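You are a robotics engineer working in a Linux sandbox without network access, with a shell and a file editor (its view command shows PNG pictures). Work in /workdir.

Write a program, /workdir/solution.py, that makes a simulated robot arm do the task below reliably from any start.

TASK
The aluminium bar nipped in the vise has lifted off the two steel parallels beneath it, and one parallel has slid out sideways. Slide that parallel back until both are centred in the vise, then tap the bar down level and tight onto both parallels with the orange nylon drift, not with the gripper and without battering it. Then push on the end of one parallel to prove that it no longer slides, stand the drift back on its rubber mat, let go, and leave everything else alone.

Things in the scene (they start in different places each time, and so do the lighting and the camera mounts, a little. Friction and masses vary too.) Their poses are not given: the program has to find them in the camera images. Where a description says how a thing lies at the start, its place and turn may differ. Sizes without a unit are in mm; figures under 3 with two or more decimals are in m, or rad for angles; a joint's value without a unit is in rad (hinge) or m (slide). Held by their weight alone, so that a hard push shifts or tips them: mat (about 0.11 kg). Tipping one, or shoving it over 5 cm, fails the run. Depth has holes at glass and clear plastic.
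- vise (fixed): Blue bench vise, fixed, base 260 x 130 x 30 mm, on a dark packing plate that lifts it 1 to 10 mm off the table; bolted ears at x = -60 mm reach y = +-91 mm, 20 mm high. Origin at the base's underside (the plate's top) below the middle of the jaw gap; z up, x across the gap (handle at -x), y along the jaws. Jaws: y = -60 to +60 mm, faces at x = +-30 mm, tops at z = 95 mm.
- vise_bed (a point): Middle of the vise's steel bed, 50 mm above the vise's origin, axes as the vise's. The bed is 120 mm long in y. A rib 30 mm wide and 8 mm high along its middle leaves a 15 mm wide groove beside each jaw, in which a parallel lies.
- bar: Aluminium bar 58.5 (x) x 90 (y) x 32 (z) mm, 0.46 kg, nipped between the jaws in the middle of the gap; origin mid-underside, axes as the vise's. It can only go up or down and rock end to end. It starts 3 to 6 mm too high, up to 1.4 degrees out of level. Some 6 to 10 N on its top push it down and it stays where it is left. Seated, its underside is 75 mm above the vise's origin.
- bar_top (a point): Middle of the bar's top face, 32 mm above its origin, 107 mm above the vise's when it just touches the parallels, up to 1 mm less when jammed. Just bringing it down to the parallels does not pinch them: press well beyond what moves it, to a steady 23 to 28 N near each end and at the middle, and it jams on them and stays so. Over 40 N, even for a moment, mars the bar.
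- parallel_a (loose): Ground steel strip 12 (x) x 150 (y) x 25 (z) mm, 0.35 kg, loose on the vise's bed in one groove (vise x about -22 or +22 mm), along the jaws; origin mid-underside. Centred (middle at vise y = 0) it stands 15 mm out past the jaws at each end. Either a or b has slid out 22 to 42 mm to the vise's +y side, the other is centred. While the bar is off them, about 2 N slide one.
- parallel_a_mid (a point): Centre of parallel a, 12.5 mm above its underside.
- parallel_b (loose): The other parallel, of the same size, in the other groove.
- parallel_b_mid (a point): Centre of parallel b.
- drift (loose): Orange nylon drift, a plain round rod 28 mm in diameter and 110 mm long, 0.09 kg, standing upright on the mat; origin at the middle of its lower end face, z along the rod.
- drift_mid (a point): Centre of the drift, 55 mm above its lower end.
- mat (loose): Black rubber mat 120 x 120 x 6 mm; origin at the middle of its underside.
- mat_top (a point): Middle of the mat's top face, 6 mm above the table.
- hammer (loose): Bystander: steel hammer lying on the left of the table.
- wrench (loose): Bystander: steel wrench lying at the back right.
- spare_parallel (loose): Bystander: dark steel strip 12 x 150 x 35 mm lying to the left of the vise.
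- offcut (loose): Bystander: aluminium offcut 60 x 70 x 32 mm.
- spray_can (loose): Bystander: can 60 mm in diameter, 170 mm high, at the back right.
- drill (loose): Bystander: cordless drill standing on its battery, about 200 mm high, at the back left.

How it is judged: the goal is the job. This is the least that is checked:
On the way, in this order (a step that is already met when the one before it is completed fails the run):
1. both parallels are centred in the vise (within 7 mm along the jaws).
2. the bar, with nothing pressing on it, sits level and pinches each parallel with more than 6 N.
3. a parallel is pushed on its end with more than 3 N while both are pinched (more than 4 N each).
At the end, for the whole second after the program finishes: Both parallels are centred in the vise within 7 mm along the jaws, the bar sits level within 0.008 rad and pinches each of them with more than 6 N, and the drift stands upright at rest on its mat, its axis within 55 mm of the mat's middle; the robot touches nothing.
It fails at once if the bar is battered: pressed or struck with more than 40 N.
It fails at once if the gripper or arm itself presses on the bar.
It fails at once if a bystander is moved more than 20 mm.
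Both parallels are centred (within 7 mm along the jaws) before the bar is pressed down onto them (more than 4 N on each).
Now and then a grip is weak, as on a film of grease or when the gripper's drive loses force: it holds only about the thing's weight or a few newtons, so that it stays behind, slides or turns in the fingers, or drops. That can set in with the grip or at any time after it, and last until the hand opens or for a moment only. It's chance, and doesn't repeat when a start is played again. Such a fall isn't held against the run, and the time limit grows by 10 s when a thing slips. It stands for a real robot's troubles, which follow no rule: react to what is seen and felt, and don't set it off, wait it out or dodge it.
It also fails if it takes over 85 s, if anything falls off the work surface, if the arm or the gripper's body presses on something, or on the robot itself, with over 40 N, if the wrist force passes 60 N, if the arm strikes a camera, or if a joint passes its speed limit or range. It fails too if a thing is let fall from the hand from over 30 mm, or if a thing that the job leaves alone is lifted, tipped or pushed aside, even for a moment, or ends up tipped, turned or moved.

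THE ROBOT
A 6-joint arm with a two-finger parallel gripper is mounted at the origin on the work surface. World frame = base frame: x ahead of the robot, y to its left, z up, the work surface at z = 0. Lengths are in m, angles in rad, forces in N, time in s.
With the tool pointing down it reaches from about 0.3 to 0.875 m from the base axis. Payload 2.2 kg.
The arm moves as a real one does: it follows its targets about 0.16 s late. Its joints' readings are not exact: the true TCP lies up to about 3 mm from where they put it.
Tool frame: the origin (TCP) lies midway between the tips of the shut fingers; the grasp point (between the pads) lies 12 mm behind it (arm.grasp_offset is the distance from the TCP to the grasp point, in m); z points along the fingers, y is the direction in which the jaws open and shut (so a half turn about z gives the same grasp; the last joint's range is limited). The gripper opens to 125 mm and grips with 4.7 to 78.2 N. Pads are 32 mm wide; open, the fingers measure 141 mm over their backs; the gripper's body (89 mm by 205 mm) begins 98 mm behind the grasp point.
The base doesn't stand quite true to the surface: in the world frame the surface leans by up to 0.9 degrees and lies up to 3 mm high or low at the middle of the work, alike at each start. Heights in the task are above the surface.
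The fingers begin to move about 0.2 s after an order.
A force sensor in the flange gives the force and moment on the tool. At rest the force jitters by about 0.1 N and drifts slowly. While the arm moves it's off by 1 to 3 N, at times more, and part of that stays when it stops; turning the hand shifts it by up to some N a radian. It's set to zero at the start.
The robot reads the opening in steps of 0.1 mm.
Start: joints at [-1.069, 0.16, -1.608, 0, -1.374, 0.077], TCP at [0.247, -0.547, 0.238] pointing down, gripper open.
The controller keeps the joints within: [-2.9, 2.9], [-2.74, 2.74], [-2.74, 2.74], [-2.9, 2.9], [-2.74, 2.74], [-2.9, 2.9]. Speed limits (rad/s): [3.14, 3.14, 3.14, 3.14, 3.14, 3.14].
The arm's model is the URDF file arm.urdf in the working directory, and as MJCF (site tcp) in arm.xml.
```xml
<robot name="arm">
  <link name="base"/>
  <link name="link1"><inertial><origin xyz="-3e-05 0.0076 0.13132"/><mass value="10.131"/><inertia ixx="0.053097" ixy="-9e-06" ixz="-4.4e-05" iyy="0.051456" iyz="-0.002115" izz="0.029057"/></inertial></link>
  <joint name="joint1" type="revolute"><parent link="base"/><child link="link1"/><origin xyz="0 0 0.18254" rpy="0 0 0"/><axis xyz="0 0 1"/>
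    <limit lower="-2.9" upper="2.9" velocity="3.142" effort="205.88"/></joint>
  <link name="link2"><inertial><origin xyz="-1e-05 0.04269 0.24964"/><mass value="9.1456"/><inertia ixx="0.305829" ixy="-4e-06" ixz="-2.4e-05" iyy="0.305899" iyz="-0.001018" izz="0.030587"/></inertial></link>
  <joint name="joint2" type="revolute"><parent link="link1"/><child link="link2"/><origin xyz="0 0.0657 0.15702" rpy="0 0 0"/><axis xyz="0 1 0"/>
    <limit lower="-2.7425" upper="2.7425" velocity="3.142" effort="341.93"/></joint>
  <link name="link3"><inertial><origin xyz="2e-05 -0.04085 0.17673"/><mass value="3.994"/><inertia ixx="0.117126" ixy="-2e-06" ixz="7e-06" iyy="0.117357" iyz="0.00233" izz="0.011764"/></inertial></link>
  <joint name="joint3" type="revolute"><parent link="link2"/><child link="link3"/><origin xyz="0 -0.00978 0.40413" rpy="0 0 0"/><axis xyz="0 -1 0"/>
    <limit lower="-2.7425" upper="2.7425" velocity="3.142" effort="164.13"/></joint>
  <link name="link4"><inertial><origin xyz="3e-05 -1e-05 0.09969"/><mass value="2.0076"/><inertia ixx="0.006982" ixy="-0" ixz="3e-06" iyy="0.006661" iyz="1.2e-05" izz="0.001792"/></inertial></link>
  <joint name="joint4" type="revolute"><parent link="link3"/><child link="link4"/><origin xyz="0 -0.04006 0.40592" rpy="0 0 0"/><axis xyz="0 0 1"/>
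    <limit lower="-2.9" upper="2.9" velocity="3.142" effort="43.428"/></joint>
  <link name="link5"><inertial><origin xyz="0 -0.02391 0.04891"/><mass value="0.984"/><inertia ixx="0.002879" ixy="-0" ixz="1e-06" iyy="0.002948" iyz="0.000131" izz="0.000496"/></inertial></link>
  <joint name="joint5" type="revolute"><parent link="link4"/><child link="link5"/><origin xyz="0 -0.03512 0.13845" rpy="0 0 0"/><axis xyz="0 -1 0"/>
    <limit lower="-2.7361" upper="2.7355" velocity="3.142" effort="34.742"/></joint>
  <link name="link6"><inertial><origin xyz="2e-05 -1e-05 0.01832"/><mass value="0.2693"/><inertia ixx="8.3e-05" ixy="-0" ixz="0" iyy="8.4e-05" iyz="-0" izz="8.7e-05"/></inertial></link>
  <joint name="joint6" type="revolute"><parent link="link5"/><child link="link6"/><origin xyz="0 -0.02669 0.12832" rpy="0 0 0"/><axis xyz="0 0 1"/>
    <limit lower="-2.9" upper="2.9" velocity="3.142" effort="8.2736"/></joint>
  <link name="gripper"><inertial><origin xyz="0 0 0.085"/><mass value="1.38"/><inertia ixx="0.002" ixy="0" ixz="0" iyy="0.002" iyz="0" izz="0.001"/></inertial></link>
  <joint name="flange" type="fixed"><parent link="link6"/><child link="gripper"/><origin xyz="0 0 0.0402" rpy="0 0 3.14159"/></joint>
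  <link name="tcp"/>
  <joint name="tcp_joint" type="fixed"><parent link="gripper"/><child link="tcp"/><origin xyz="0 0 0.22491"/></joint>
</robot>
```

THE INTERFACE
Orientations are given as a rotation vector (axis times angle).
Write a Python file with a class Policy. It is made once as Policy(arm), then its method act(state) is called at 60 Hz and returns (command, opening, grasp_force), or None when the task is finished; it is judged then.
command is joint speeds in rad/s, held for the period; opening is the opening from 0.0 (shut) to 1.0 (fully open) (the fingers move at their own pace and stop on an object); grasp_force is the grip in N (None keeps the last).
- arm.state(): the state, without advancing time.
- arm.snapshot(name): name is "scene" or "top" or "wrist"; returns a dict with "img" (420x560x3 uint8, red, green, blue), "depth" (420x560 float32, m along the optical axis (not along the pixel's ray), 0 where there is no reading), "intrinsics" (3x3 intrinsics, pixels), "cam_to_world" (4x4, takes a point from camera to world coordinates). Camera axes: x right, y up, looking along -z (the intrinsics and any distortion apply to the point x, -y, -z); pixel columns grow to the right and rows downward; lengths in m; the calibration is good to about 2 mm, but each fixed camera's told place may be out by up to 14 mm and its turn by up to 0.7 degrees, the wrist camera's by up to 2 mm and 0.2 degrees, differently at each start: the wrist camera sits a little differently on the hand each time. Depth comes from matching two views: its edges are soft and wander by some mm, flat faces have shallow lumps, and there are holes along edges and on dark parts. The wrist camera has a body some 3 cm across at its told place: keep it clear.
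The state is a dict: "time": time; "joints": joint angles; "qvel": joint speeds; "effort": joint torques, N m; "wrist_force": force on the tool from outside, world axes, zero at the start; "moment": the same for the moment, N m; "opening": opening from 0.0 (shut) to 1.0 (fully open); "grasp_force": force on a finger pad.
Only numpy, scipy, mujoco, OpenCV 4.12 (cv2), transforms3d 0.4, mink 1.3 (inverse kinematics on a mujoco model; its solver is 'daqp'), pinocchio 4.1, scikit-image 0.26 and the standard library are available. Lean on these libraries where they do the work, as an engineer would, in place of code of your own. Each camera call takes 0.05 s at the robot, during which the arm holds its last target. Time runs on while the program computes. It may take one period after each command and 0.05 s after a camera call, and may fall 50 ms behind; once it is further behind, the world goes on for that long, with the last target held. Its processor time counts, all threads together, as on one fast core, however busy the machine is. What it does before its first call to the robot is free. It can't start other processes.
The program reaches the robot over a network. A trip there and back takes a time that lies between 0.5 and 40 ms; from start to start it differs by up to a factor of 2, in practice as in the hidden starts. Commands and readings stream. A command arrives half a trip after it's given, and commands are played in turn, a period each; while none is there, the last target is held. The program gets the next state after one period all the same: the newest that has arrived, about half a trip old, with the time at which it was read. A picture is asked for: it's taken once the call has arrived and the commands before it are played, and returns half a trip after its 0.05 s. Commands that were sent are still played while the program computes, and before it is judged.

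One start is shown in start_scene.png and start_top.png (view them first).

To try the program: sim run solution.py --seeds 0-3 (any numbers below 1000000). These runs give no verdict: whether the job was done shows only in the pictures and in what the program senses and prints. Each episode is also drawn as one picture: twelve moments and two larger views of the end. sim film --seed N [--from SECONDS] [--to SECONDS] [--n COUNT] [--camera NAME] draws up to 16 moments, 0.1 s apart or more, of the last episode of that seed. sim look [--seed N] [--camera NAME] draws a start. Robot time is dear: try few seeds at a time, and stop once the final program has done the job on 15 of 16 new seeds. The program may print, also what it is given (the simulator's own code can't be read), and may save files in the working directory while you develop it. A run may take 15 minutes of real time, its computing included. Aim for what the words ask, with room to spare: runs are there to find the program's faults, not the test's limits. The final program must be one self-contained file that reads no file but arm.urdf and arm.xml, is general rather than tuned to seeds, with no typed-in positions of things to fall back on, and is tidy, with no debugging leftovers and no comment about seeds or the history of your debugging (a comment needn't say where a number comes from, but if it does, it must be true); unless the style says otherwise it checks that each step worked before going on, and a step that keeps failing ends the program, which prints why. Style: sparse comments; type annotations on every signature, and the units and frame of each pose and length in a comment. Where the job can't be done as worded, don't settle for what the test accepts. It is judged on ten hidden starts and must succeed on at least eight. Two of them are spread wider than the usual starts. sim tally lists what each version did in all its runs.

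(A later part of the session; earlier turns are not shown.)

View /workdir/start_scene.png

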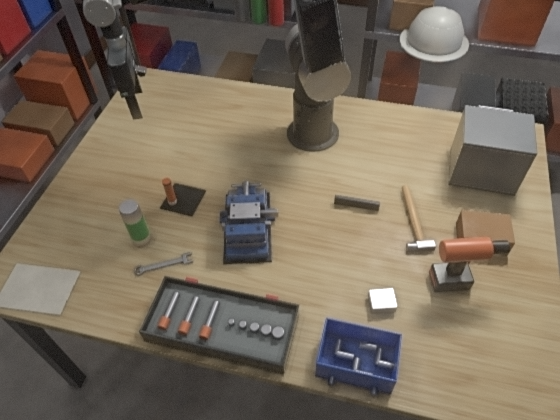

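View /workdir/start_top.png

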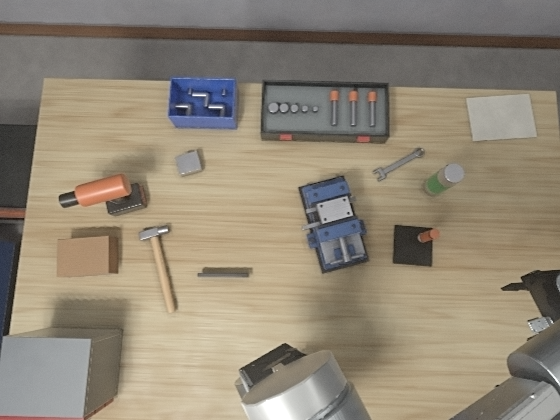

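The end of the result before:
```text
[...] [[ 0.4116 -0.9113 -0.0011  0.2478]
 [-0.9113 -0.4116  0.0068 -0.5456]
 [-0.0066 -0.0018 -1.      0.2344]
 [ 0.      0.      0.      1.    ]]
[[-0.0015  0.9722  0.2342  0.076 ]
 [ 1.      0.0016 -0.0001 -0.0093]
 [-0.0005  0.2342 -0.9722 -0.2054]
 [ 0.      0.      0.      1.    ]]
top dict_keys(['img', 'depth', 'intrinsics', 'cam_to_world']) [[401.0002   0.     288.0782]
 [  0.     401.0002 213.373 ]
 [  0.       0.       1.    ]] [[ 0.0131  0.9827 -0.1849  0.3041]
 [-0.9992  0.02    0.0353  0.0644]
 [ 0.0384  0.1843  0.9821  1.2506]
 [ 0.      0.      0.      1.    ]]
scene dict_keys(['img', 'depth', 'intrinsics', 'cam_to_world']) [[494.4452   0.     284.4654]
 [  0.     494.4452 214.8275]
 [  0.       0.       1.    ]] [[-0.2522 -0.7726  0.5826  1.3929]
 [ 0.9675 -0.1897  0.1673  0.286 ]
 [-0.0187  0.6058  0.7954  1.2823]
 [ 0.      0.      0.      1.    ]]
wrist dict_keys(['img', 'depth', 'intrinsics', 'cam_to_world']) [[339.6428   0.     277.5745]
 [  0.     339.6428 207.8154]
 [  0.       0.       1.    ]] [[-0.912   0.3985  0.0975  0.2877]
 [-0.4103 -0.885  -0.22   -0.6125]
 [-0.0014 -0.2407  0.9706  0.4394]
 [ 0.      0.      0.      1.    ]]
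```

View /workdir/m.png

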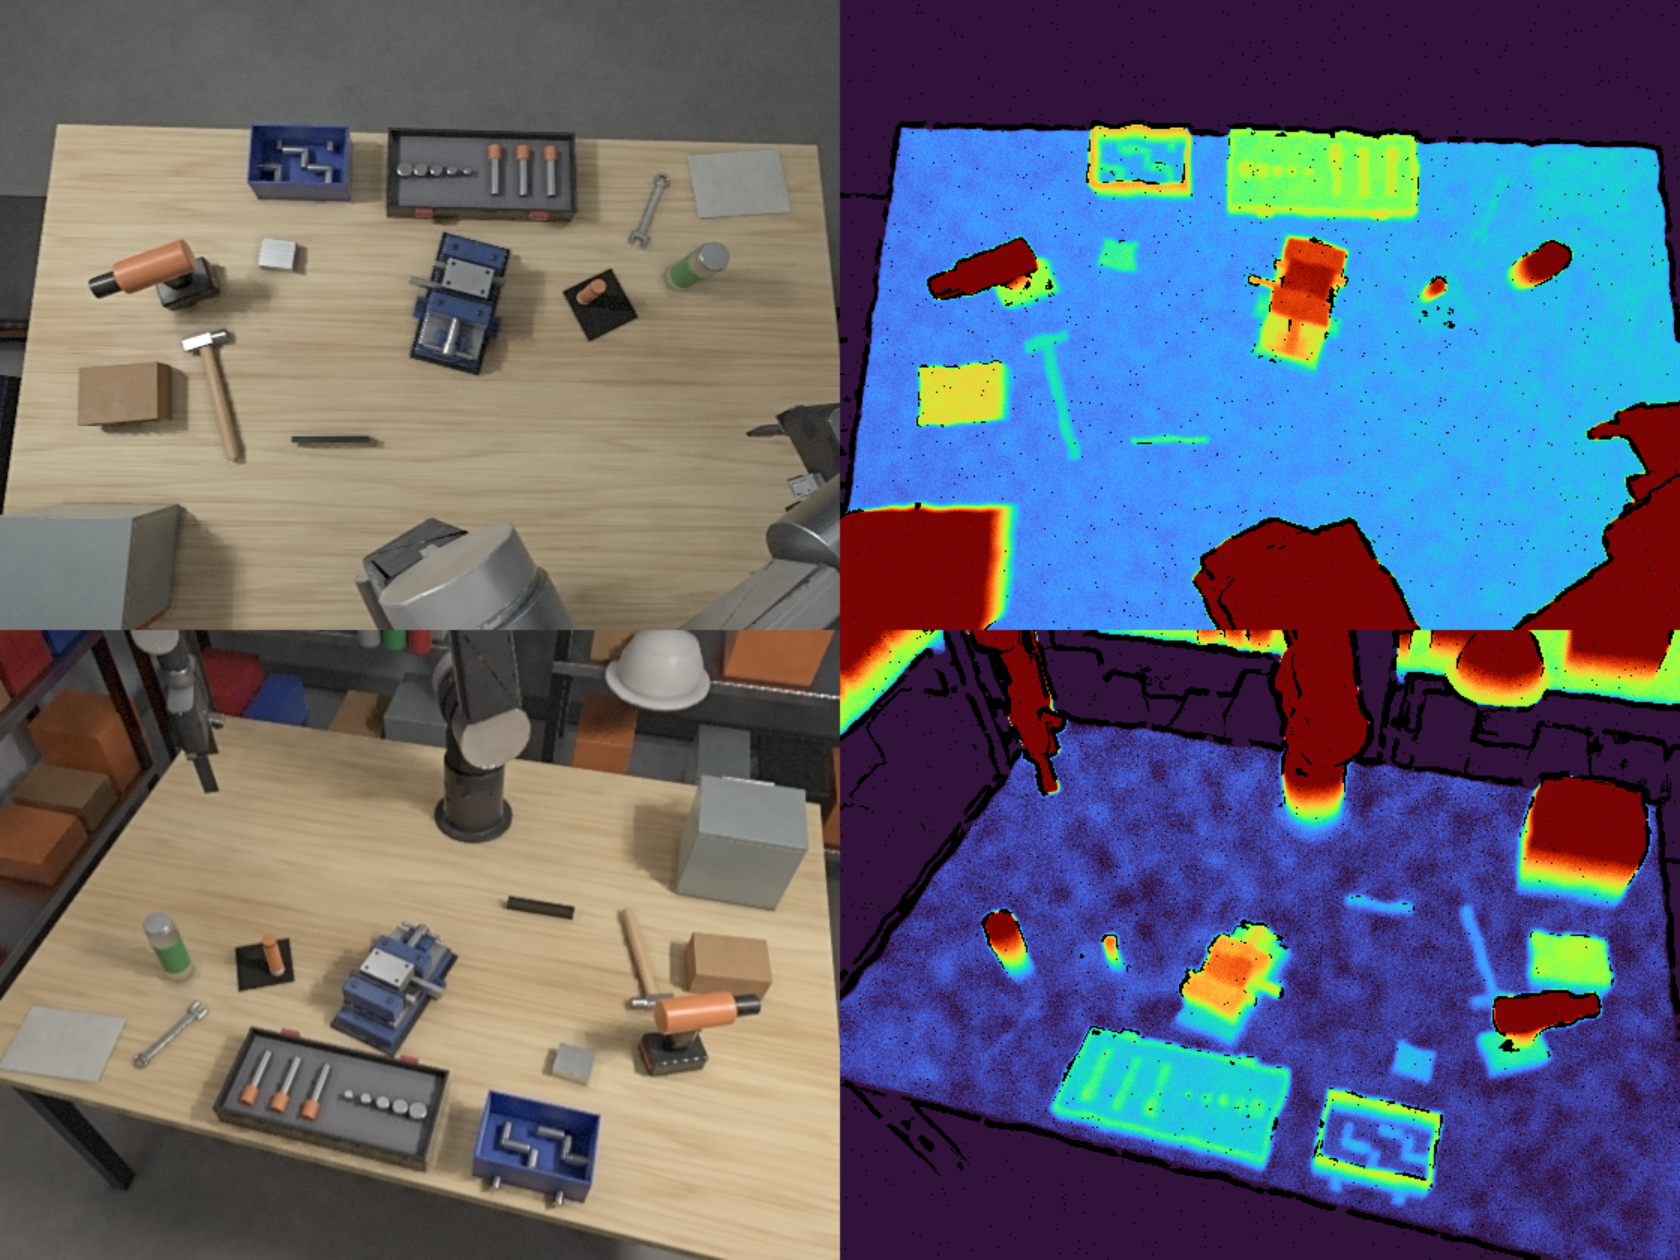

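```bash
cd /workdir; cat > dev/core.py <<'E'
import numpy as np, mujoco, cv2, pickle, time, uuid
from scipy.spatial.transform import Rotation as Rot
from scipy import ndimage
DT=1/60
def down(yaw):
    c,s=np.cos(yaw),np.sin(yaw); return np.array([[c,s,0],[s,-c,0],[0,0,-1.]])
def cloud(s):
    K=s['intrinsics'];z=s['depth'];v,u=np.mgrid[:420,:560]
    return np.stack([(u-K[0,2])/K[0,0]*z,-(v-K[1,2])/K[1,1]*z,-z],-1)@s['cam_to_world'][:3,:3].T+s['cam_to_world'][:3,3]
class Base:
    def __init__(s,arm):
        s.arm=arm;s.m=mujoco.MjModel.from_xml_path('arm.xml');s.d=mujoco.MjData(s.m);s.g=None;s.op=1.;s.gf=40.;s.log=[];s.snaps={};s.tag=''
    def fk(s,q):
        s.d.qpos[:]=q;mujoco.mj_kinematics(s.m,s.d);return s.d.site_xpos[0].copy(),s.d.site_xmat[0].reshape(3,3).copy()
    def ik(s,p,R,q):
        q=q.copy();J=np.zeros((6,6))
        for _ in range(20):
            a,b=s.fk(q);e=np.r_[p-a,Rot.from_matrix(R@b.T).as_rotvec()]
            if np.abs(e).max()<1e-6:break
            mujoco.mj_comPos(s.m,s.d);mujoco.mj_jacSite(s.m,s.d,J[:3],J[3:],0)
            q+=J.T@np.linalg.solve(J@J.T+1e-6*np.eye(6),e)
        return q
    def act(s,st):
        s.st=st
        if s.g is None: s.q=st['joints'].copy();s.p,s.R=s.fk(s.q);s.g=s.run()
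        try: next(s.g)
        except StopIteration:
            pickle.dump(dict(log=s.log,snaps=s.snaps),open(f'/workdir/data/{s.name}_{time.time():.1f}_{uuid.uuid4().hex[:4]}.pkl','wb'));return None
        q=s.ik(s.p,s.R,s.q);v=(q-s.q)/DT;s.q=q
        s.log.append(dict(st,q=q,pc=s.p.copy(),pm=s.fk(st['joints'])[0],tag=s.tag))
        return v,s.op,s.gf
    def wait(s,t):
        for _ in range(int(t*60)):yield
    def move(s,p,R=None,v=.4):
        R=s.R if R is None else R;p0,R0=s.p.copy(),s.R.copy();w=Rot.from_matrix(R@R0.T).as_rotvec();p=np.array(p)
        n=int(60*max(.4,1.875*np.linalg.norm(p-p0)/v,1.875*np.linalg.norm(w)/1.8))
        for i in range(1,n+1):
            u=i/n;u=u**3*(10-15*u+6*u*u);s.p=p0+(p-p0)*u;s.R=Rot.from_rotvec(w*u).as_matrix()@R0;yield
    def snap(s,k,n='wrist'):
        x=s.arm.snapshot(n);x['st']=s.st;s.snaps[k]=x;return x
def coarse(t):
    P=cloud(t);ok=t['depth']>0;hsv=cv2.cvtColor(t['img'],cv2.COLOR_RGB2HSV)
    ws=ok&(P[...,0]>.3)&(P[...,0]<.8)&(abs(P[...,1])<.5)
    l,n=ndimage.label(ws&(P[...,2]>.08)&(P[...,2]<.14))
    blue=(hsv[...,0]>100)&(hsv[...,0]<125)&(hsv[...,1]>80)
    k=np.argmax(np.bincount(l[blue],minlength=n+1)[1:])+1
    vise=P[l==k].mean(0)
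    org=ws&(hsv[...,0]<14)&(hsv[...,1]>120)&(P[...,2]>.07)&(P[...,2]<.135)&(P[...,1]<vise[1])
    return vise,np.median(P[org],0)
E
cat > dev/p1.py <<'E'
class Policy(Base):
    name='p1'
    def run(s):
        t=s.snap('top','top');s.snap('scene','scene');v,d=coarse(t);print(v,d)
        yield from s.move([s.p[0],s.p[1],.28])
        yield from s.move([d[0]-.02,d[1],.25],down(0),.6);yield from s.wait(.5);s.snap('d1')
        yield from s.move([d[0]-.02,d[1],.16],down(0));yield from s.wait(.5);s.snap('d2')
        yield from s.move([d[0]-.02,d[1],.22],down(0))
        yield from s.move([v[0]-.03,v[1],.22],down(0));yield from s.wait(.5);s.snap('v1')
        yield from s.move([v[0]-.05,v[1],.15],down(0));yield from s.wait(.5);s.snap('v2')
        s.op=0
        yield from s.move([v[0]-.06,v[1]+.08,.15],down(0));yield from s.wait(1);s.snap('v3');s.snap('scene2','scene');s.snap('top2','top')
E
cat dev/core.py dev/p1.py > dev/r.py; sim run dev/r.py --seeds 1-3; ls data pics
```

```text
seed 1: ran (9.28 s)
  peaks (forces smoothed over 0.04 s; joint_speed as a share of its limit): {'wrist_N': 4.13, 'joint_speed': 0.35}
  printed:
    [0.53816218 0.04381317 0.09619043] [ 0.5028733  -0.22683808  0.10043168]
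seed 2: ran (9.23 s)
  peaks (forces smoothed over 0.04 s; joint_speed as a share of its limit): {'wrist_N': 4.18, 'joint_speed': 0.32}
  printed:
    [ 0.57777903 -0.03663026  0.11321912] [ 0.58431738 -0.29047547  0.10562816]
seed 3: ran (8.7 s)
  peaks (forces smoothed over 0.04 s; joint_speed as a share of its limit): {'wrist_N': 4.15, 'joint_speed': 0.31}
  printed:
    [ 0.50345442 -0.13752198  0.10870063] [ 0.50249548 -0.29532358  0.10028009]
seed 1 drawn, picture: /workdir/pics/film_6_1.png
seed 2 drawn, picture: /workdir/pics/film_6_2.png
seed 3 drawn, picture: /workdir/pics/film_6_3.png
3 run
data:
p1_1799213860.1_8862.pkl
p1_1799213860.8_6fc3.pkl
p1_1799213860.8_c483.pkl
start_1799213783.37.pkl
start_1799213783.40.pkl

pics:
film_6_1.png
film_6_2.png
film_6_3.png
look_1.png
look_2.png
look_3.png
look_4.png
look_5.png
look_6.png
look_7.png
```

```bash
cd /workdir; cat > dev/show.py <<'E'
import pickle,sys,numpy as np,cv2
sys.path.insert(0,'dev');from core import cloud
D=pickle.load(open(sys.argv[1],'rb'));ims=[]
for k in sys.argv[2:]:
    s=D['snaps'][k];P=cloud(s)
    h=cv2.applyColorMap(np.clip((P[...,2]+.01)/.14*255,0,255).astype('u1'),cv2.COLORMAP_TURBO);h[s['depth']==0]=0
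    ims.append(np.vstack([s['img'][...,::-1],h]))
cv2.imwrite('m.png',np.hstack(ims))
E
f=$(ls data/p1*|head -1); python dev/show.py $f v1 v2 v3; cp m.png m1.png;  python dev/show.py $f d1 d2 scene2
python - <<E
import pickle,numpy as np
np.set_printoptions(precision=4,suppress=True,linewidth=200)
L=pickle.load(open('$f','rb'))['log']
for l in L[::10]:print('%.3f'%l['time'],l['pc'],(l['pm']-l['pc'])*1e3,l['wrist_force'].round(1),round(l['opening'],3))
E
```

View /workdir/m1.png

View /workdir/m.png

View /workdir/pics/film_6_1.png

```text
0.000 [ 0.2478 -0.5456  0.2345] [ 0.      0.     -0.0309] [0. 0. 0.] 1.0
0.267 [ 0.2478 -0.5456  0.2537] [ -0.0041  -0.0212 -18.6194] [-0.2 -0.2 -1.5] 1.0
0.433 [ 0.2478 -0.5456  0.2793] [ -0.5299  -0.1048 -21.7352] [-0.6  0.8 -2.2] 1.0
0.600 [ 0.2497 -0.5436  0.2798] [-1.3581 -5.1729  3.9843] [-0.4  0.   1.6] 1.0
0.767 [ 0.2695 -0.5224  0.2772] [-19.7    -21.576    6.2911] [-2.  -2.1 -1.2] 1.0
0.933 [ 0.3144 -0.4746  0.2715] [-43.5483 -45.6939   9.1707] [-2.3 -2.3 -0.1] 1.0
1.100 [ 0.3744 -0.4106  0.2638] [-57.8092 -62.3874  11.8418] [-0.4 -0.6 -1.9] 1.0
1.267 [ 0.4316 -0.3496  0.2565] [-55.2167 -60.6941  12.1931] [-0.8  0.1  0.5] 1.0
1.433 [ 0.4694 -0.3093  0.2517] [-37.3309 -40.9166  10.3685] [0.9 2.  1.3] 1.0
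1.600 [ 0.4821 -0.2957  0.25  ] [-14.9452 -13.5342   5.4744] [-1.2  0.1  1.4] 1.0
1.767 [ 0.4825 -0.2953  0.25  ] [-2.3286 -1.1347  4.0696] [-1.   0.1  0.3] 1.0
1.933 [ 0.4825 -0.2953  0.25  ] [-1.0624 -1.6301  4.0508] [-1.7 -0.7 -0.6] 1.0
2.100 [ 0.4825 -0.2953  0.25  ] [-0.6315 -1.7801  3.9617] [-2.1 -0.5 -0.8] 1.0
2.325 [ 0.4825 -0.2953  0.2416] [-0.3233 -1.6555 12.2528] [-1.9 -0.2 -0.6] 1.0
2.492 [ 0.4825 -0.2953  0.1826] [ 4.5396 -3.7878 61.2612] [-2.1 -1.3  3.8] 1.0
2.658 [ 0.4825 -0.2953  0.16  ] [ 1.1504 -1.6574 27.7275] [ 0.3  0.3 -5.4] 1.0
2.825 [ 0.4825 -0.2953  0.16  ] [-0.1668 -1.0681  5.2665] [-1.7  0.4 -1. ] 1.0
2.992 [ 0.4825 -0.2953  0.16  ] [ 1.8108 -2.0726  5.347 ] [-1.7  0.1 -1. ] 1.0
3.158 [ 0.4825 -0.2953  0.16  ] [ 1.358  -1.8543  4.6817] [-1.6 -0.1 -0.8] 1.0
3.375 [ 0.4825 -0.2953  0.1853] [  0.6351  -1.49   -20.7585] [-0.3 -1.2 -1.8] 1.0
3.542 [ 0.4825 -0.2953  0.219 ] [ -1.3811  -0.4623 -29.2372] [-2.9  1.7 -1.3] 1.0
3.708 [ 0.4822 -0.2904  0.22  ] [ 2.6972 -7.1696  1.4454] [-1.1  0.2  1.8] 1.0
3.875 [ 0.4798 -0.2489  0.22  ] [  2.5371 -40.2132   2.7186] [-1.7 -2.7 -0.6] 1.0
4.042 [ 0.4761 -0.1839  0.22  ] [  3.9394 -62.3364   3.1291] [-0.2 -3.1 -0.4] 1.0
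4.208 [ 0.4737 -0.1425  0.22  ] [  3.7568 -41.533    4.2385] [ 1.5  1.7 -0.6] 1.0
4.375 [ 0.4735 -0.1375  0.22  ] [ 1.7588 -7.0455  4.5778] [-1.6  1.4 -0.2] 1.0
4.542 [ 0.4735 -0.1375  0.22  ] [ 1.0416 -0.994   3.6901] [-1.9  0.2 -0.5] 1.0
4.708 [ 0.4735 -0.1375  0.22  ] [ 0.8172 -1.3366  3.6293] [-1.6  0.1 -0.4] 1.0
4.925 [ 0.4731 -0.1375  0.2189] [ 1.0252 -1.4363  4.6657] [-1.5  0.2 -0.6] 1.0
5.092 [ 0.4619 -0.1375  0.1796] [11.7936 -1.6232 40.1629] [-0.9 -1.2  3. ] 1.0
5.258 [ 0.4535 -0.1375  0.15  ] [ 8.9384 -0.4979 31.2067] [ 0.3 -2.  -0.7] 1.0
5.425 [ 0.4535 -0.1375  0.15  ] [-1.1633  0.1109  4.6518] [-2.5  0.4 -1.7] 1.0
5.592 [ 0.4535 -0.1375  0.15  ] [ 2.008  -1.0409  4.55  ] [-1.6  0.2 -0.8] 1.0
5.758 [ 0.4535 -0.1375  0.15  ] [ 1.9286 -1.2739  4.1919] [-1.1  0.2 -0.1] 1.0
5.975 [ 0.4507 -0.1155  0.15  ] [  3.9282 -23.2363   3.5268] [-0.7 -0.4 -0.1] 1.0
6.142 [ 0.4441 -0.0627  0.15  ] [  7.279  -50.2278   2.2652] [-1.6 -4.1 -0.5] 0.863
6.308 [ 0.4435 -0.0575  0.15  ] [  3.5325 -10.3974   3.1794] [-3.   4.  -0.8] 0.507
6.475 [ 0.4435 -0.0575  0.15  ] [ 2.0422 -1.7978  3.0542] [-1.7 -0.4 -0.2] 0.139
6.642 [ 0.4435 -0.0575  0.15  ] [ 1.5266 -1.8613  2.8908] [-1.5  0.   0. ] 0.005
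6.808 [ 0.4435 -0.0575  0.15  ] [ 1.2676 -1.5382  2.8373] [-1.5  0.2  0.1] 0.004
6.975 [ 0.4435 -0.0575  0.15  ] [ 1.2902 -1.1213  3.0119] [-1.7  0.  -0.4] 0.004
7.142 [ 0.4435 -0.0575  0.15  ] [ 1.2876 -0.9675  3.0507] [-1.9 -0.3 -0.4] 0.004
```

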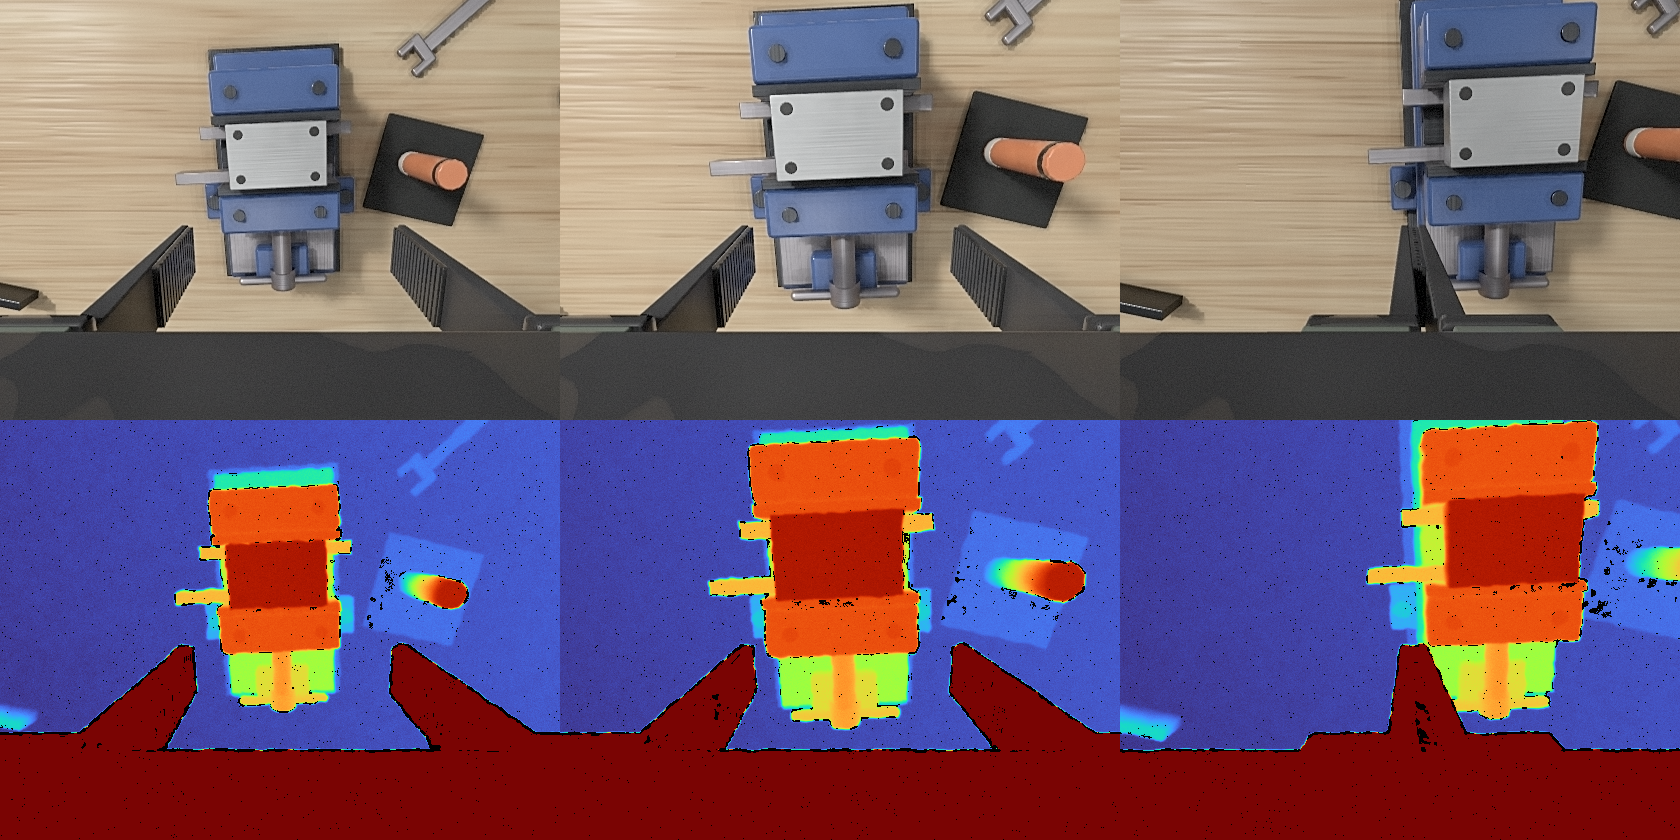

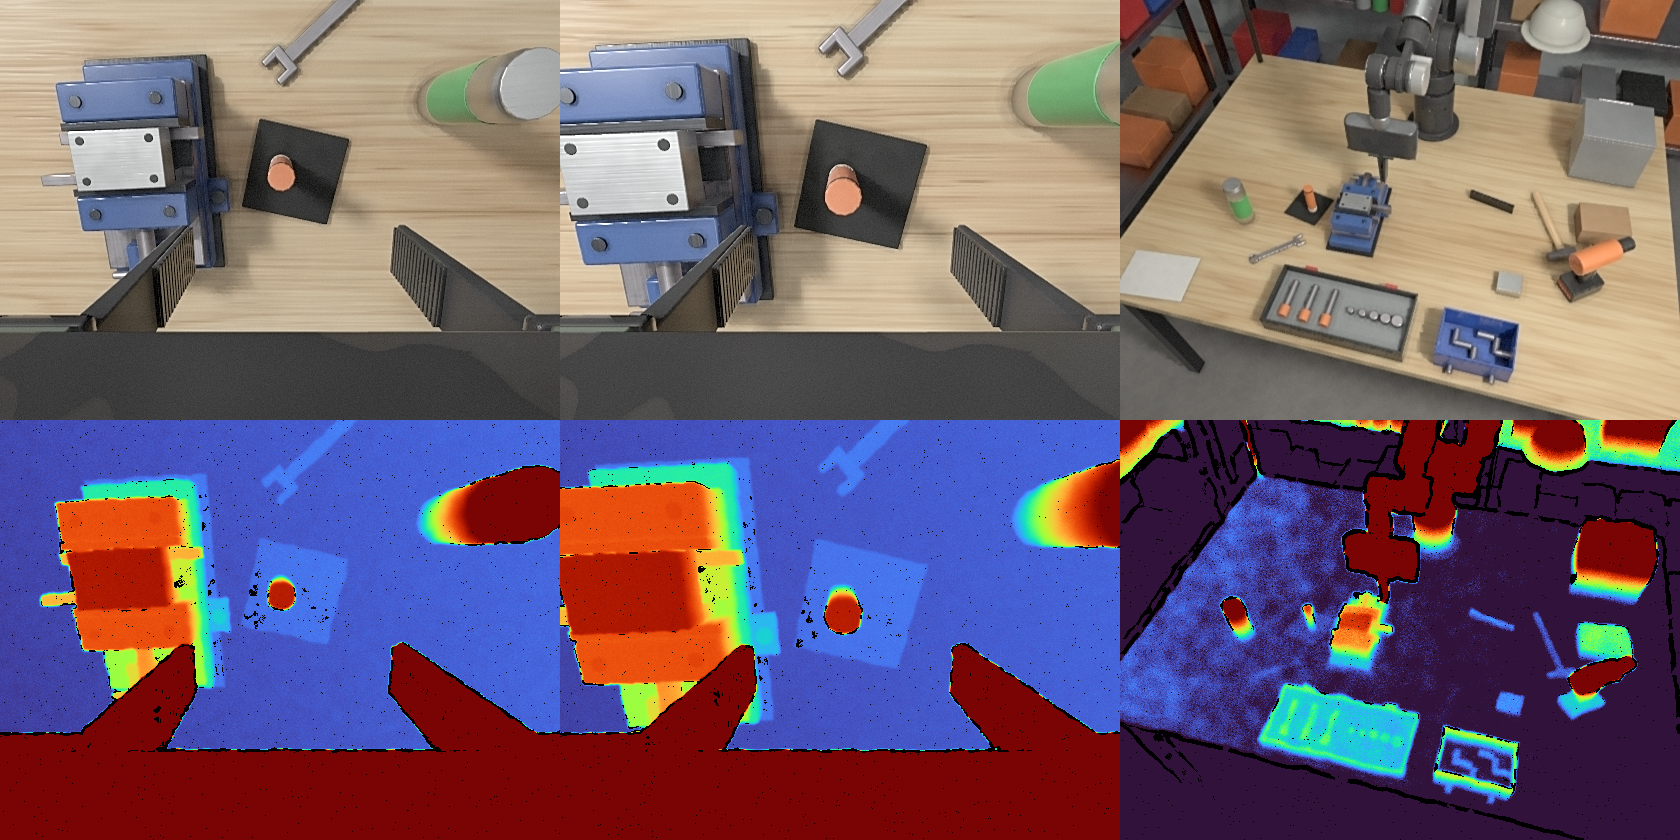

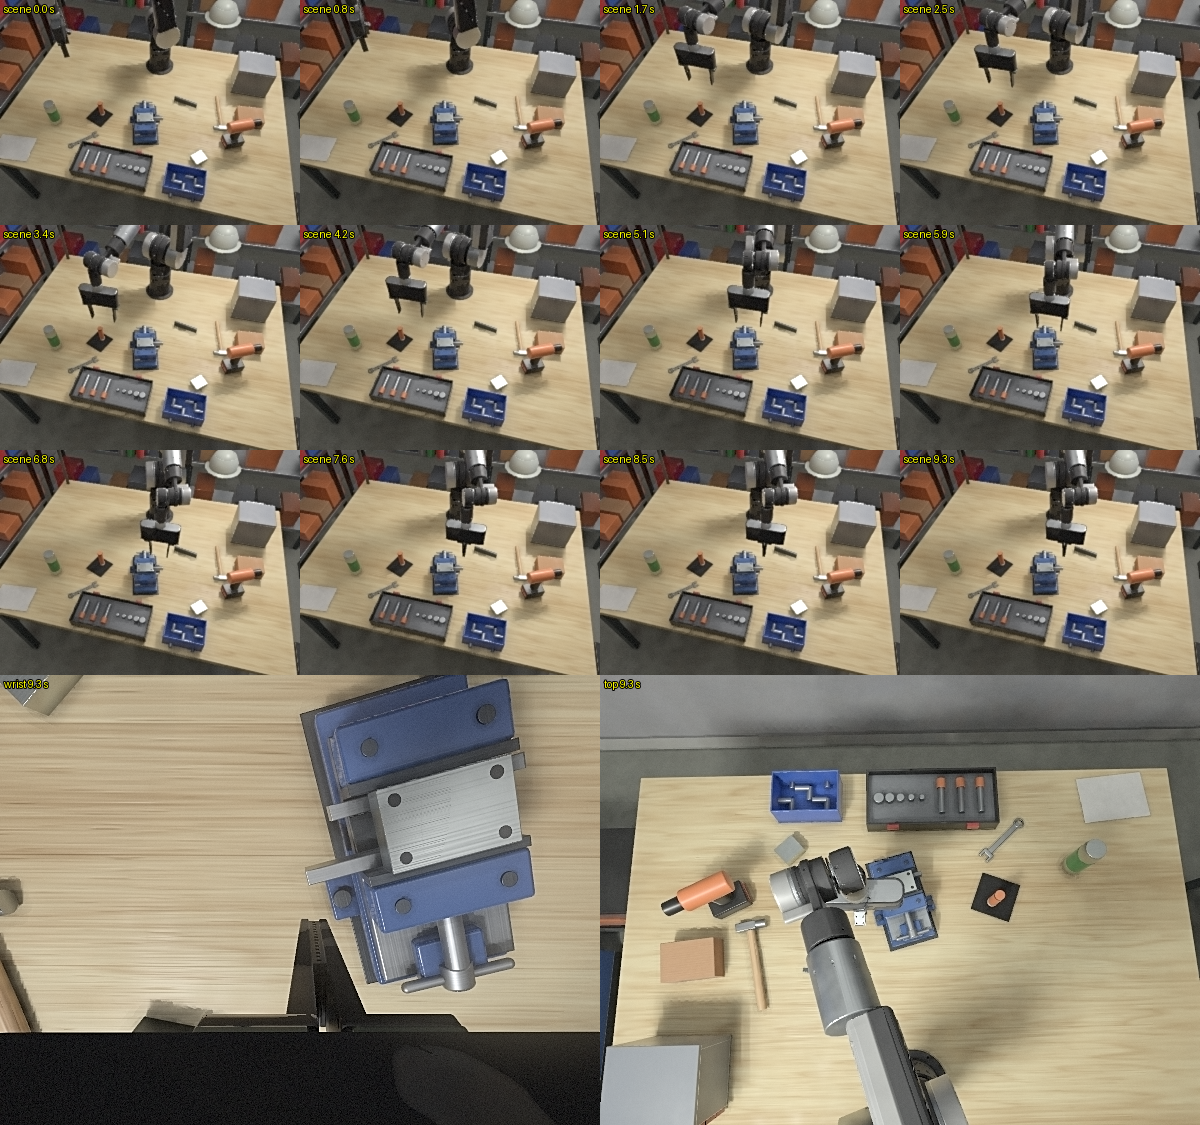

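```bash
cd /workdir; cat > dev/b.py <<'E'
import pickle,sys,numpy as np,cv2,glob
sys.path.insert(0,'dev');from core import *
np.set_printoptions(precision=4,suppress=True,linewidth=200)
B=Base(None);ims=[]
for f in sorted(glob.glob('data/p1*')):
  D=pickle.load(open(f,'rb'))
  for k in ['v1','v2','v3']:
    s=D['snaps'][k];P=cloud(s)[s['depth']>0];p,R=B.fk(s['st']['joints'])
    print(k,(s['cam_to_world'][:3,3]-p)@R)
    W=P[(P[:,2]<.135)&(P[:,2]>.08)];W=W[np.linalg.norm(W[:,:2]-np.median(W[:,:2],0),axis=1)<.08]
    top=np.percentile(W[:,2],90);b=W[W[:,2]>top-.005]
    r=cv2.minAreaRect((b[:,:2]*1e3).astype('f4'));print(top,np.median(b[:,2]),b.mean(0),r)
  for k in ['v1','v3']:
    s=D['snaps'][k];P=cloud(s)[s['depth']>0];p,R=B.fk(s['st']['joints'])
    T=(P-p)@R;T=T[(T[:,2]<.012)&(T[:,2]>-.1)&(abs(T[:,0])<.03)]
    for z in [.004,0,-.004,-.008,-.012,-.02,-.03,-.04,-.05,-.06,-.08]:
        t=T[abs(T[:,2]-z)<.002]
        if len(t)>3:print(' ',k,z,len(t),np.percentile(t[:,0],[2,98]),np.percentile(t[:,1],[2,98]),np.percentile(abs(t[:,1]),2))
s=D['snaps']['v2'];cv2.imwrite('m.png',cv2.resize(np.hstack([s['img'][...,::-1],D['snaps']['v3']['img'][...,::-1]]),None,fx=1.7,fy=1.7,interpolation=cv2.INTER_CUBIC))
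E
python dev/b.py
```

View /workdir/m.png

```text
v1 [ 0.076  -0.0094 -0.2054]
0.12153872125304636 0.12108852435652556 [ 0.526  -0.1294  0.121 ] ((525.481201171875, -129.10116577148438), (59.69388961791992, 90.5740737915039), 1.362138271331787)
v2 [ 0.076  -0.0094 -0.2054]
0.12163867750689004 0.12117995438250839 [ 0.5256 -0.1296  0.1211] ((524.6262817382812, -129.3412322998047), (59.25291442871094, 90.42095184326172), 2.6619107723236084)
v3 [ 0.076  -0.0094 -0.2054]
0.12124391872122012 0.12079486561755201 [ 0.5248 -0.1285  0.1207] ((524.3126220703125, -129.7833251953125), (59.60961151123047, 92.05213928222656), 2.7578327655792236)
  v1 0.004 26 [-0.0187  0.0132] [-0.0834  0.1026] 0.06446423623136024
  v1 0 37 [-0.0216  0.0145] [-0.0761  0.0889] 0.06335507764537723
  v1 -0.004 78 [-0.02    0.0157] [-0.0726  0.072 ] 0.06259120530551271
  v1 -0.008 165 [-0.0157  0.0163] [-0.0704  0.0742] 0.06193868819553108
  v1 -0.012 235 [-0.0189  0.0166] [-0.0682  0.076 ] 0.06161697673472355
  v1 -0.02 274 [-0.0138  0.0168] [-0.0686  0.0697] 0.061489325770623
  v1 -0.03 348 [-0.0169  0.0168] [-0.069   0.0685] 0.06145755343358818
  v1 -0.04 394 [-0.0143  0.0167] [-0.0684  0.0725] 0.06152371176155248
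  v1 -0.05 463 [-0.0137  0.0169] [-0.0688  0.0698] 0.06154099856146181
  v1 -0.06 537 [-0.016  0.017] [-0.0711  0.0705] 0.06175902586386962
  v1 -0.08 745 [-0.006   0.0169] [-0.0721  0.0711] 0.06426244707533642
  v3 0.004 10 [-0.0217  0.0137] [-0.0116  0.0226] 0.000967359765129564
  v3 0 10 [-0.0147  0.0154] [-0.0118  0.0063] 0.0011875876703727297
  v3 -0.004 16 [-0.011   0.0164] [-0.0108  0.0137] 0.0006766642744932557
  v3 -0.008 37 [0.0001 0.017 ] [-0.0098  0.0088] 7.006302926545178e-05
  v3 -0.012 57 [0.0079 0.0173] [-0.0084  0.0111] 0.00025787985289880754
  v3 -0.02 69 [0.0011 0.0172] [-0.0086  0.0138] 7.548792993353068e-05
  v3 -0.03 83 [0.0088 0.0169] [-0.0083  0.0116] 0.00017323856724859942
  v3 -0.04 95 [-0.0006  0.0169] [-0.0104  0.0112] 0.0002087269299340618
  v3 -0.05 119 [0.0078 0.0172] [-0.0095  0.0102] 4.8159881260303946e-05
  v3 -0.06 158 [-0.0154  0.0169] [-0.0105  0.0194] 0.00039103095549269256
  v3 -0.08 235 [-0.0054  0.017 ] [-0.0255  0.0111] 0.0024428927389423356
v1 [ 0.076  -0.0094 -0.2054]
0.11255279081149333 0.11205220433035709 [0.5564 0.032  0.112 ] ((555.4244995117188, 32.28020477294922), (59.067813873291016, 89.1630630493164), 15.163908004760742)
v2 [ 0.076  -0.0094 -0.2054]
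0.1127270276929967 0.11221716375693114 [0.5561 0.0313 0.1122] ((555.1602783203125, 31.320749282836914), (59.86948776245117, 91.3871841430664), 15.1456937789917)
v3 [ 0.076  -0.0093 -0.2054]
0.1122063690139633 0.11170167578355447 [0.5551 0.0324 0.1116] ((554.3352661132812, 30.945968627929688), (58.93425750732422, 93.20755767822266), 15.049723625183105)
  v1 0.004 31 [-0.0259  0.0131] [-0.0897  0.083 ] 0.06400306831497987
  v1 0 34 [-0.0284  0.0138] [-0.0762  0.0827] 0.06251758172156995
  v1 -0.004 86 [-0.0226  0.0147] [-0.0746  0.0695] 0.06156064612558483
  v1 -0.008 195 [-0.0161  0.0153] [-0.0702  0.068 ] 0.0609787766103829
  v1 -0.012 246 [-0.0202  0.0155] [-0.0711  0.0663] 0.06090719155222084
  v1 -0.02 264 [-0.0136  0.016 ] [-0.0728  0.0665] 0.061050793537166095
  v1 -0.03 320 [-0.0174  0.016 ] [-0.0703  0.0687] 0.06055793248567157
  v1 -0.04 413 [-0.0161  0.0158] [-0.0714  0.0689] 0.06057517719009792
  v1 -0.05 470 [-0.0161  0.0159] [-0.0722  0.0693] 0.06063358410984584
  v1 -0.06 561 [-0.0149  0.0157] [-0.0715  0.0693] 0.060742752982691474
  v1 -0.08 728 [-0.0065  0.0161] [-0.0765  0.0701] 0.06347208300989499
  v3 0.004 8 [-0.0001  0.0131] [-0.0103  0.0082] 0.0034293257914246597
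  v3 0 11 [0.0101 0.0144] [-0.0085  0.0059] 0.0024419977835708965
  v3 -0.004 22 [0.0056 0.0153] [-0.0092  0.0092] 0.00027365357044303206
  v3 -0.008 40 [0.0045 0.0158] [-0.01    0.0088] 0.0004531233820223025
  v3 -0.012 56 [0.01   0.0159] [-0.009   0.0069] 0.00013924599965261971
  v3 -0.02 61 [0.0086 0.0159] [-0.0095  0.0074] 0.000203934549515102
  v3 -0.03 71 [0.0085 0.0163] [-0.0104  0.0087] 0.00024217277901486208
  v3 -0.04 91 [0.0139 0.0161] [-0.0092  0.007 ] 0.00015563432884669156
  v3 -0.05 128 [-0.027  0.016] [-0.051   0.0118] 0.0002503787873910163
  v3 -0.06 160 [-0.0208  0.0161] [-0.0138  0.0107] 7.860107676259482e-05
  v3 -0.08 214 [-0.0023  0.016 ] [-0.0123  0.0117] 0.0018752412721556562
v1 [ 0.076  -0.0094 -0.2054]
0.1196546941209607 0.1192161253711917 [ 0.5914 -0.0437  0.1191] ((590.3327026367188, -44.03963851928711), (89.14958953857422, 58.25459289550781), 75.05262756347656)
v2 [ 0.076  -0.0094 -0.2054]
0.1193839324656541 0.11893560683366627 [ 0.5912 -0.0441  0.1189] ((589.9425048828125, -44.5623893737793), (89.66006469726562, 59.17908477783203), 75.44133758544922)
v3 [ 0.076  -0.0094 -0.2054]
0.11917203791402536 0.11873646336973075 [ 0.5905 -0.0423  0.1187] ((589.6360473632812, -44.185237884521484), (91.73893737792969, 59.1273307800293), 75.29206848144531)
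  v1 0.004 23 [-0.0266  0.0133] [-0.0809  0.0801] 0.06358626623217642
  v1 0 33 [-0.0259  0.0144] [-0.0811  0.0732] 0.06250366981135175
  v1 -0.004 70 [-0.0202  0.0145] [-0.0691  0.0708] 0.06181493264939476
  v1 -0.008 170 [-0.0188  0.0151] [-0.0732  0.0715] 0.061295472867261766
  v1 -0.012 239 [-0.017  0.015] [-0.0671  0.0714] 0.06111138167647485
  v1 -0.02 272 [-0.0227  0.0154] [-0.0697  0.0735] 0.060797170362351986
  v1 -0.03 349 [-0.0188  0.0153] [-0.0693  0.0689] 0.061130877731673854
  v1 -0.04 351 [-0.0172  0.0154] [-0.0706  0.0698] 0.061354929308435356
  v1 -0.05 466 [-0.0179  0.016 ] [-0.0707  0.0704] 0.061134846268480696
  v1 -0.06 565 [-0.0192  0.0155] [-0.0696  0.0722] 0.0608307232122001
  v1 -0.08 600 [-0.0071  0.0156] [-0.0706  0.0719] 0.06397743501549658
  v3 0.004 10 [-0.021   0.0127] [-0.0111  0.0185] 0.0025187833611097408
  v3 0 14 [-0.0196  0.0145] [-0.0078  0.0221] 0.0017544549230167309
  v3 -0.004 26 [0.0016 0.0152] [-0.0082  0.011 ] 0.00033794624524214115
  v3 -0.008 51 [0.0051 0.0156] [-0.0067  0.0125] 4.281643959683563e-05
  v3 -0.012 65 [0.0095 0.0158] [-0.0072  0.0081] 0.00023158928564329895
  v3 -0.02 68 [0.0082 0.0155] [-0.0074  0.0115] 0.0002607622397926729
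  v3 -0.03 76 [0.0022 0.0156] [-0.0094  0.0095] 0.00010517974273445047
  v3 -0.04 91 [0.0042 0.0157] [-0.0098  0.0104] 0.0002795376416348408
  v3 -0.05 127 [-0.0066  0.0161] [-0.0107  0.0128] 0.0002660382404601189
  v3 -0.06 159 [-0.0157  0.0163] [-0.0092  0.0116] 7.834980798929939e-05
  v3 -0.08 249 [-0.0067  0.016 ] [-0.0109  0.0154] 0.0011138963792977226
```

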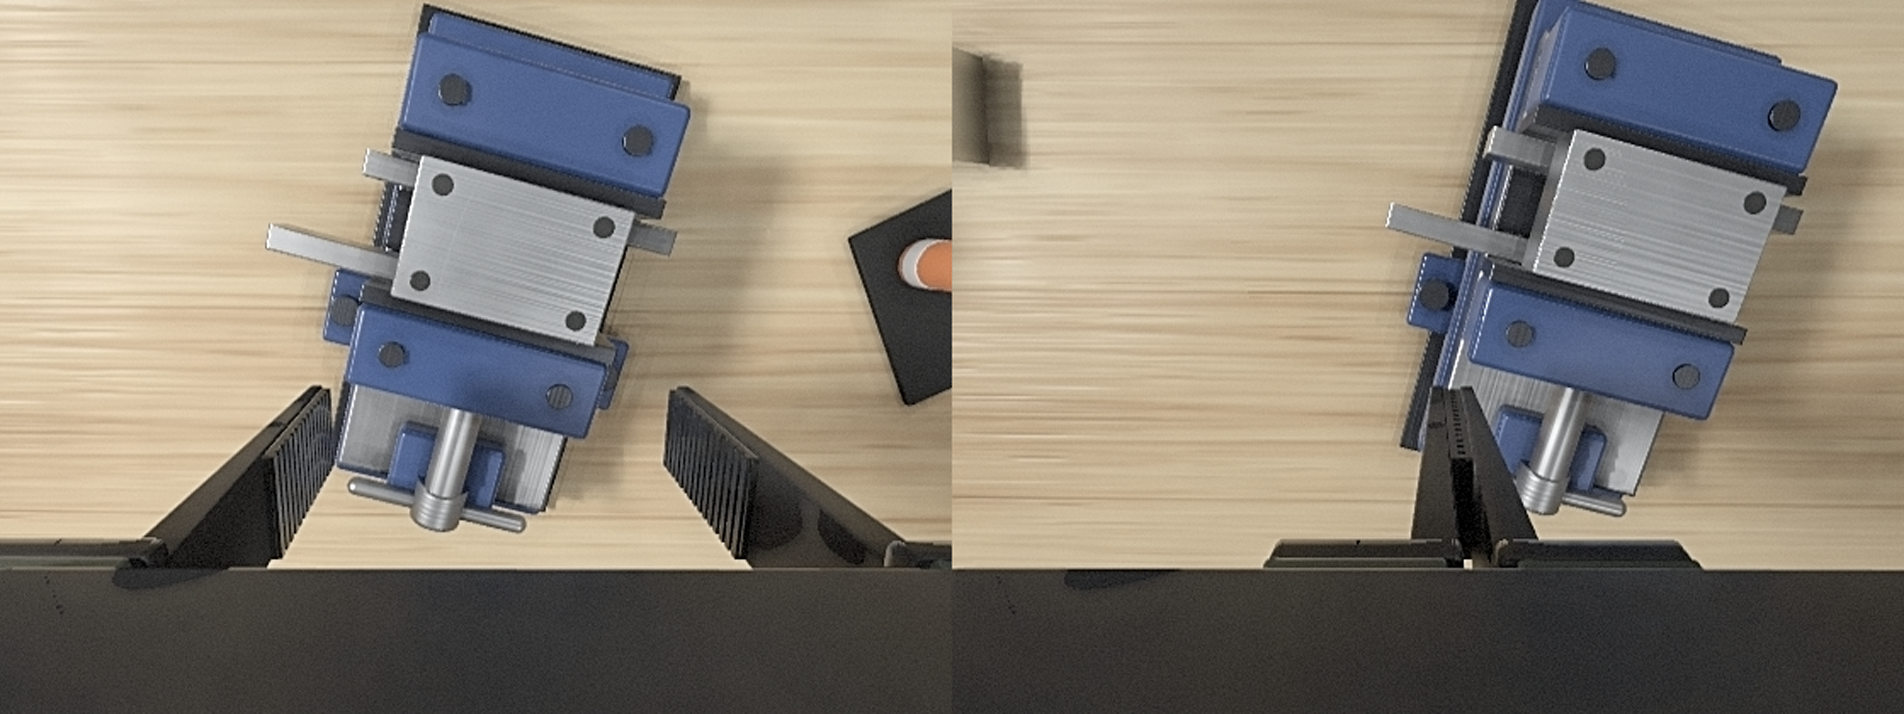

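```bash
cd /workdir; cat > dev/c.py <<'E'
import pickle,sys,numpy as np,cv2,glob
sys.path.insert(0,'dev');from core import *
np.set_printoptions(precision=2,suppress=True,linewidth=200)
for f in sorted(glob.glob('data/p1*')):
  D=pickle.load(open(f,'rb'));L=D['log'];q=np.array([l['q'] for l in L]);m=np.array([l['joints'] for l in L])
  still=[i for i in range(27,len(L)) if np.abs(q[i]-q[i-26]).max()<1e-7]
  for i in still[::6]:print(round(L[i]['time'],2),(m[i]-q[i])*1e3)
  for k in ['top','scene','d1','d2','v1','v2']:
    s=D['snaps'][k];P=cloud(s);ok=(s['depth']>0)&(abs(P[...,2])<.025)&(P[...,0]>.3)&(P[...,0]<.8)&(abs(P[...,1])<.5);Q=P[ok];A=np.c_[Q[:,:2]-[.55,-.1],np.ones(len(Q))];w=np.ones(len(Q),bool)
    for t in (.01,.005,.003,.002):
        c=np.linalg.lstsq(A[w],Q[w,2],rcond=None)[0];w=abs(A@c-Q[:,2])<t
    hsv=cv2.cvtColor(s['img'],cv2.COLOR_RGB2HSV);d=coarse(D['snaps']['top'])[1]
    r=np.linalg.norm(P[...,:2]-d[:2],axis=-1)
    o=(r<.04)&(P[...,2]>.03)&(P[...,2]<.13);mt=(r<.035)&(P[...,2]<.014)&(s['depth']>0)
    print(k,c*1e3,'tbl',np.percentile(hsv[ok][w],[5,50,95],axis=0).T.ravel(),'drift',np.percentile(hsv[o],[10,50,90],axis=0).T.ravel() if o.any() else 0,'mat',np.median(hsv[mt],0) if mt.any() else 0)
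E
python dev/c.py
```

```text
2.1 [-1.5  -6.99 -0.27 -2.66 -0.51  0.06]
3.09 [-0.03 -6.76  2.13 -2.74 -0.35  0.02]
4.79 [-0.78 -6.43  0.58 -2.02 -0.05 -0.12]
5.76 [ 0.37 -6.81  1.58 -2.86 -0.39  0.14]
6.72 [-2.14 -5.54  0.42 -2.21  0.37 -0.19]
6.83 [-1.49 -5.85  0.26 -2.22  0.19 -0.07]
6.92 [-0.84 -6.16  0.22 -2.21  0.1  -0.01]
7.03 [-0.42 -6.32  0.16 -2.22  0.01 -0.02]
7.12 [-0.12 -6.39  0.13 -2.4  -0.02 -0.01]
7.22 [-0.01 -6.42  0.12 -2.45 -0.05  0.  ]
top [ -4.88 -20.61   6.23] tbl [ 18.  19.  20.  54.  67.  76. 118. 184. 208.] drift [ 10.   10.   11.   87.4 118.  140.   71.2 153.  195. ] mat [22.  36.5 34. ]
scene [  1.33 -16.23  -8.73] tbl [ 17.  18.  19.  70.  81.  93. 137. 193. 213.] drift [ 11.  11.  12. 128. 144. 157. 150. 185. 197.] mat [18. 42. 45.]
d1 [  3.86 -10.23   1.55] tbl [ 17.  18.  19.  53.  63.  74. 127. 194. 213.] drift [  9.  10.  10.  87. 121. 128. 108. 211. 215.] mat [30.  7. 47.]
d2 [  3.68 -10.09   1.55] tbl [ 16.   18.   19.   54.   63.   75.  128.7 206.  224. ] drift [  9.   10.   10.   91.  119.  125.  139.1 227.  232. ] mat [30.  5. 54.]
v1 [ 2.97 -8.63  1.21] tbl [ 16.  18.  19.  52.  64.  75. 133. 190. 212.] drift [ 10.   10.   10.  101.  128.  139.  129.4 190.  208. ] mat [30.  6. 47.]
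v2 [ 3.13 -8.85  1.32] tbl [ 16.  17.  19.  52.  63.  75. 129. 199. 218.] drift [ 10.   10.   11.  105.5 128.  141.  128.  199.  216. ] mat [30.  5. 49.]
2.15 [-1.36 -7.1  -0.35 -2.61 -0.54  0.03]
3.14 [-0.12 -6.78  2.05 -2.72 -0.36 -0.01]
5.38 [-1.19 -6.69 -0.23 -2.05 -0.83 -0.03]
6.34 [ 0.01 -6.48  1.65 -3.01 -0.24  0.  ]
7.31 [-1.01 -6.65 -0.38 -1.97  0.12 -0.09]
7.41 [-1.04 -6.57 -0.23 -2.23  0.09  0.  ]
7.51 [-1.02 -6.5  -0.09 -2.3   0.1   0.02]
7.61 [-0.98 -6.48 -0.03 -2.35  0.12 -0.  ]
7.71 [-0.61 -6.46  0.03 -2.32  0.12 -0.01]
7.81 [-0.28 -6.46  0.08 -2.3   0.08  0.03]
top [-3.79 -2.76 -5.93] tbl [ 20.  22.  23.  55.  66.  79. 139. 187. 213.] drift [ 10.   10.   11.   94.  121.  137.1 127.8 160.  182. ] mat [20. 29. 40.]
scene [-0.33 -6.23 -9.13] tbl [ 19.  20.  21.  59.  72.  87. 128. 187. 214.] drift [ 11.   11.   13.  127.8 149.5 172.1 101.9 121.5 172.1] mat [19. 67. 66.]
d1 [  3.68 -10.01   0.36] tbl [ 19.  20.  22.  48.  61.  72. 153. 192. 235.] drift [  9.   10.   10.   92.8 118.  122.  116.8 197.  201. ] mat [18. 49. 81.]
d2 [ 3.66 -9.79  0.49] tbl [ 18.  20.  22.  50.  63.  73. 152. 193. 226.] drift [  9.  10.  10. 101. 121. 124. 124. 199. 204.] mat [17. 46. 80.]
v1 [ 1.6  -7.68 -0.9 ] tbl [ 19.  20.  21.  50.  61.  72. 136. 187. 210.] drift [ 10.  10.  10. 118. 140. 147. 103. 145. 169.] mat [18. 49. 71.]
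v2 [ 1.58 -7.75 -0.77] tbl [ 18.  20.  21.  50.  62.  72. 139. 190. 212.] drift 0 mat [19. 44. 70.]
2.18 [-1.64 -7.4  -0.55 -2.75 -0.54  0.04]
3.17 [ 0.04 -6.74  2.23 -2.83 -0.35 -0.  ]
5.33 [-0.95 -7.27  0.15 -1.88 -0.21 -0.02]
6.29 [ 0.04 -6.34  1.65 -2.82 -0.03 -0.03]
7.26 [-0.92 -6.22  0.18 -2.06 -0.11 -0.07]
7.36 [-0.94 -6.24  0.21 -2.24 -0.08  0.01]
7.46 [-0.93 -6.19  0.21 -2.38 -0.09 -0.01]
7.56 [-0.91 -6.21  0.18 -2.38 -0.09  0.01]
7.66 [-0.89 -6.39  0.21 -2.38 -0.1   0.01]
7.76 [-0.49 -6.51  0.19 -2.34 -0.12 -0.03]
top [  2.79 -10.05  14.52] tbl [ 18.  19.  21.  58.  67.  80. 107. 164. 184.] drift [ 11.   11.   12.   89.  119.  142.   66.5 132.  158. ] mat [ 19.  60. 123.]
scene [  3.23  -2.06 -10.52] tbl [ 17.  18.  19.  67.  79.  92. 127. 187. 207.] drift [ 11.   12.   12.  117.7 140.  157.  124.  164.5 179.3] mat [15. 63. 42.]
d1 [  4.68 -12.6    1.76] tbl [ 18.  19.  20.  51.  59.  70. 144. 204. 217.] drift [ 10.   11.   11.   85.5 119.  126.  137.  216.  219.5] mat [19. 18. 57.]
d2 [  4.55 -12.72   1.24] tbl [ 18.  19.  21.  51.  59.  70. 145. 205. 219.] drift [ 10.  11.  11.  93. 120. 125. 132. 210. 223.] mat [19. 10. 59.]
v1 [  3.37 -10.64   1.59] tbl [ 18.  19.  20.  48.  59.  72. 141. 201. 221.] drift [ 11.   11.   12.   94.  131.  139.  129.9 185.  195.1] mat [19.  8. 49.]
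v2 [  3.25 -10.75   1.33] tbl [ 18.  19.  20.  47.  58.  72. 151. 212. 231.] drift [ 11.   11.   11.  129.  138.  141.  178.2 196.  202. ] mat [19.  6. 54.]
```

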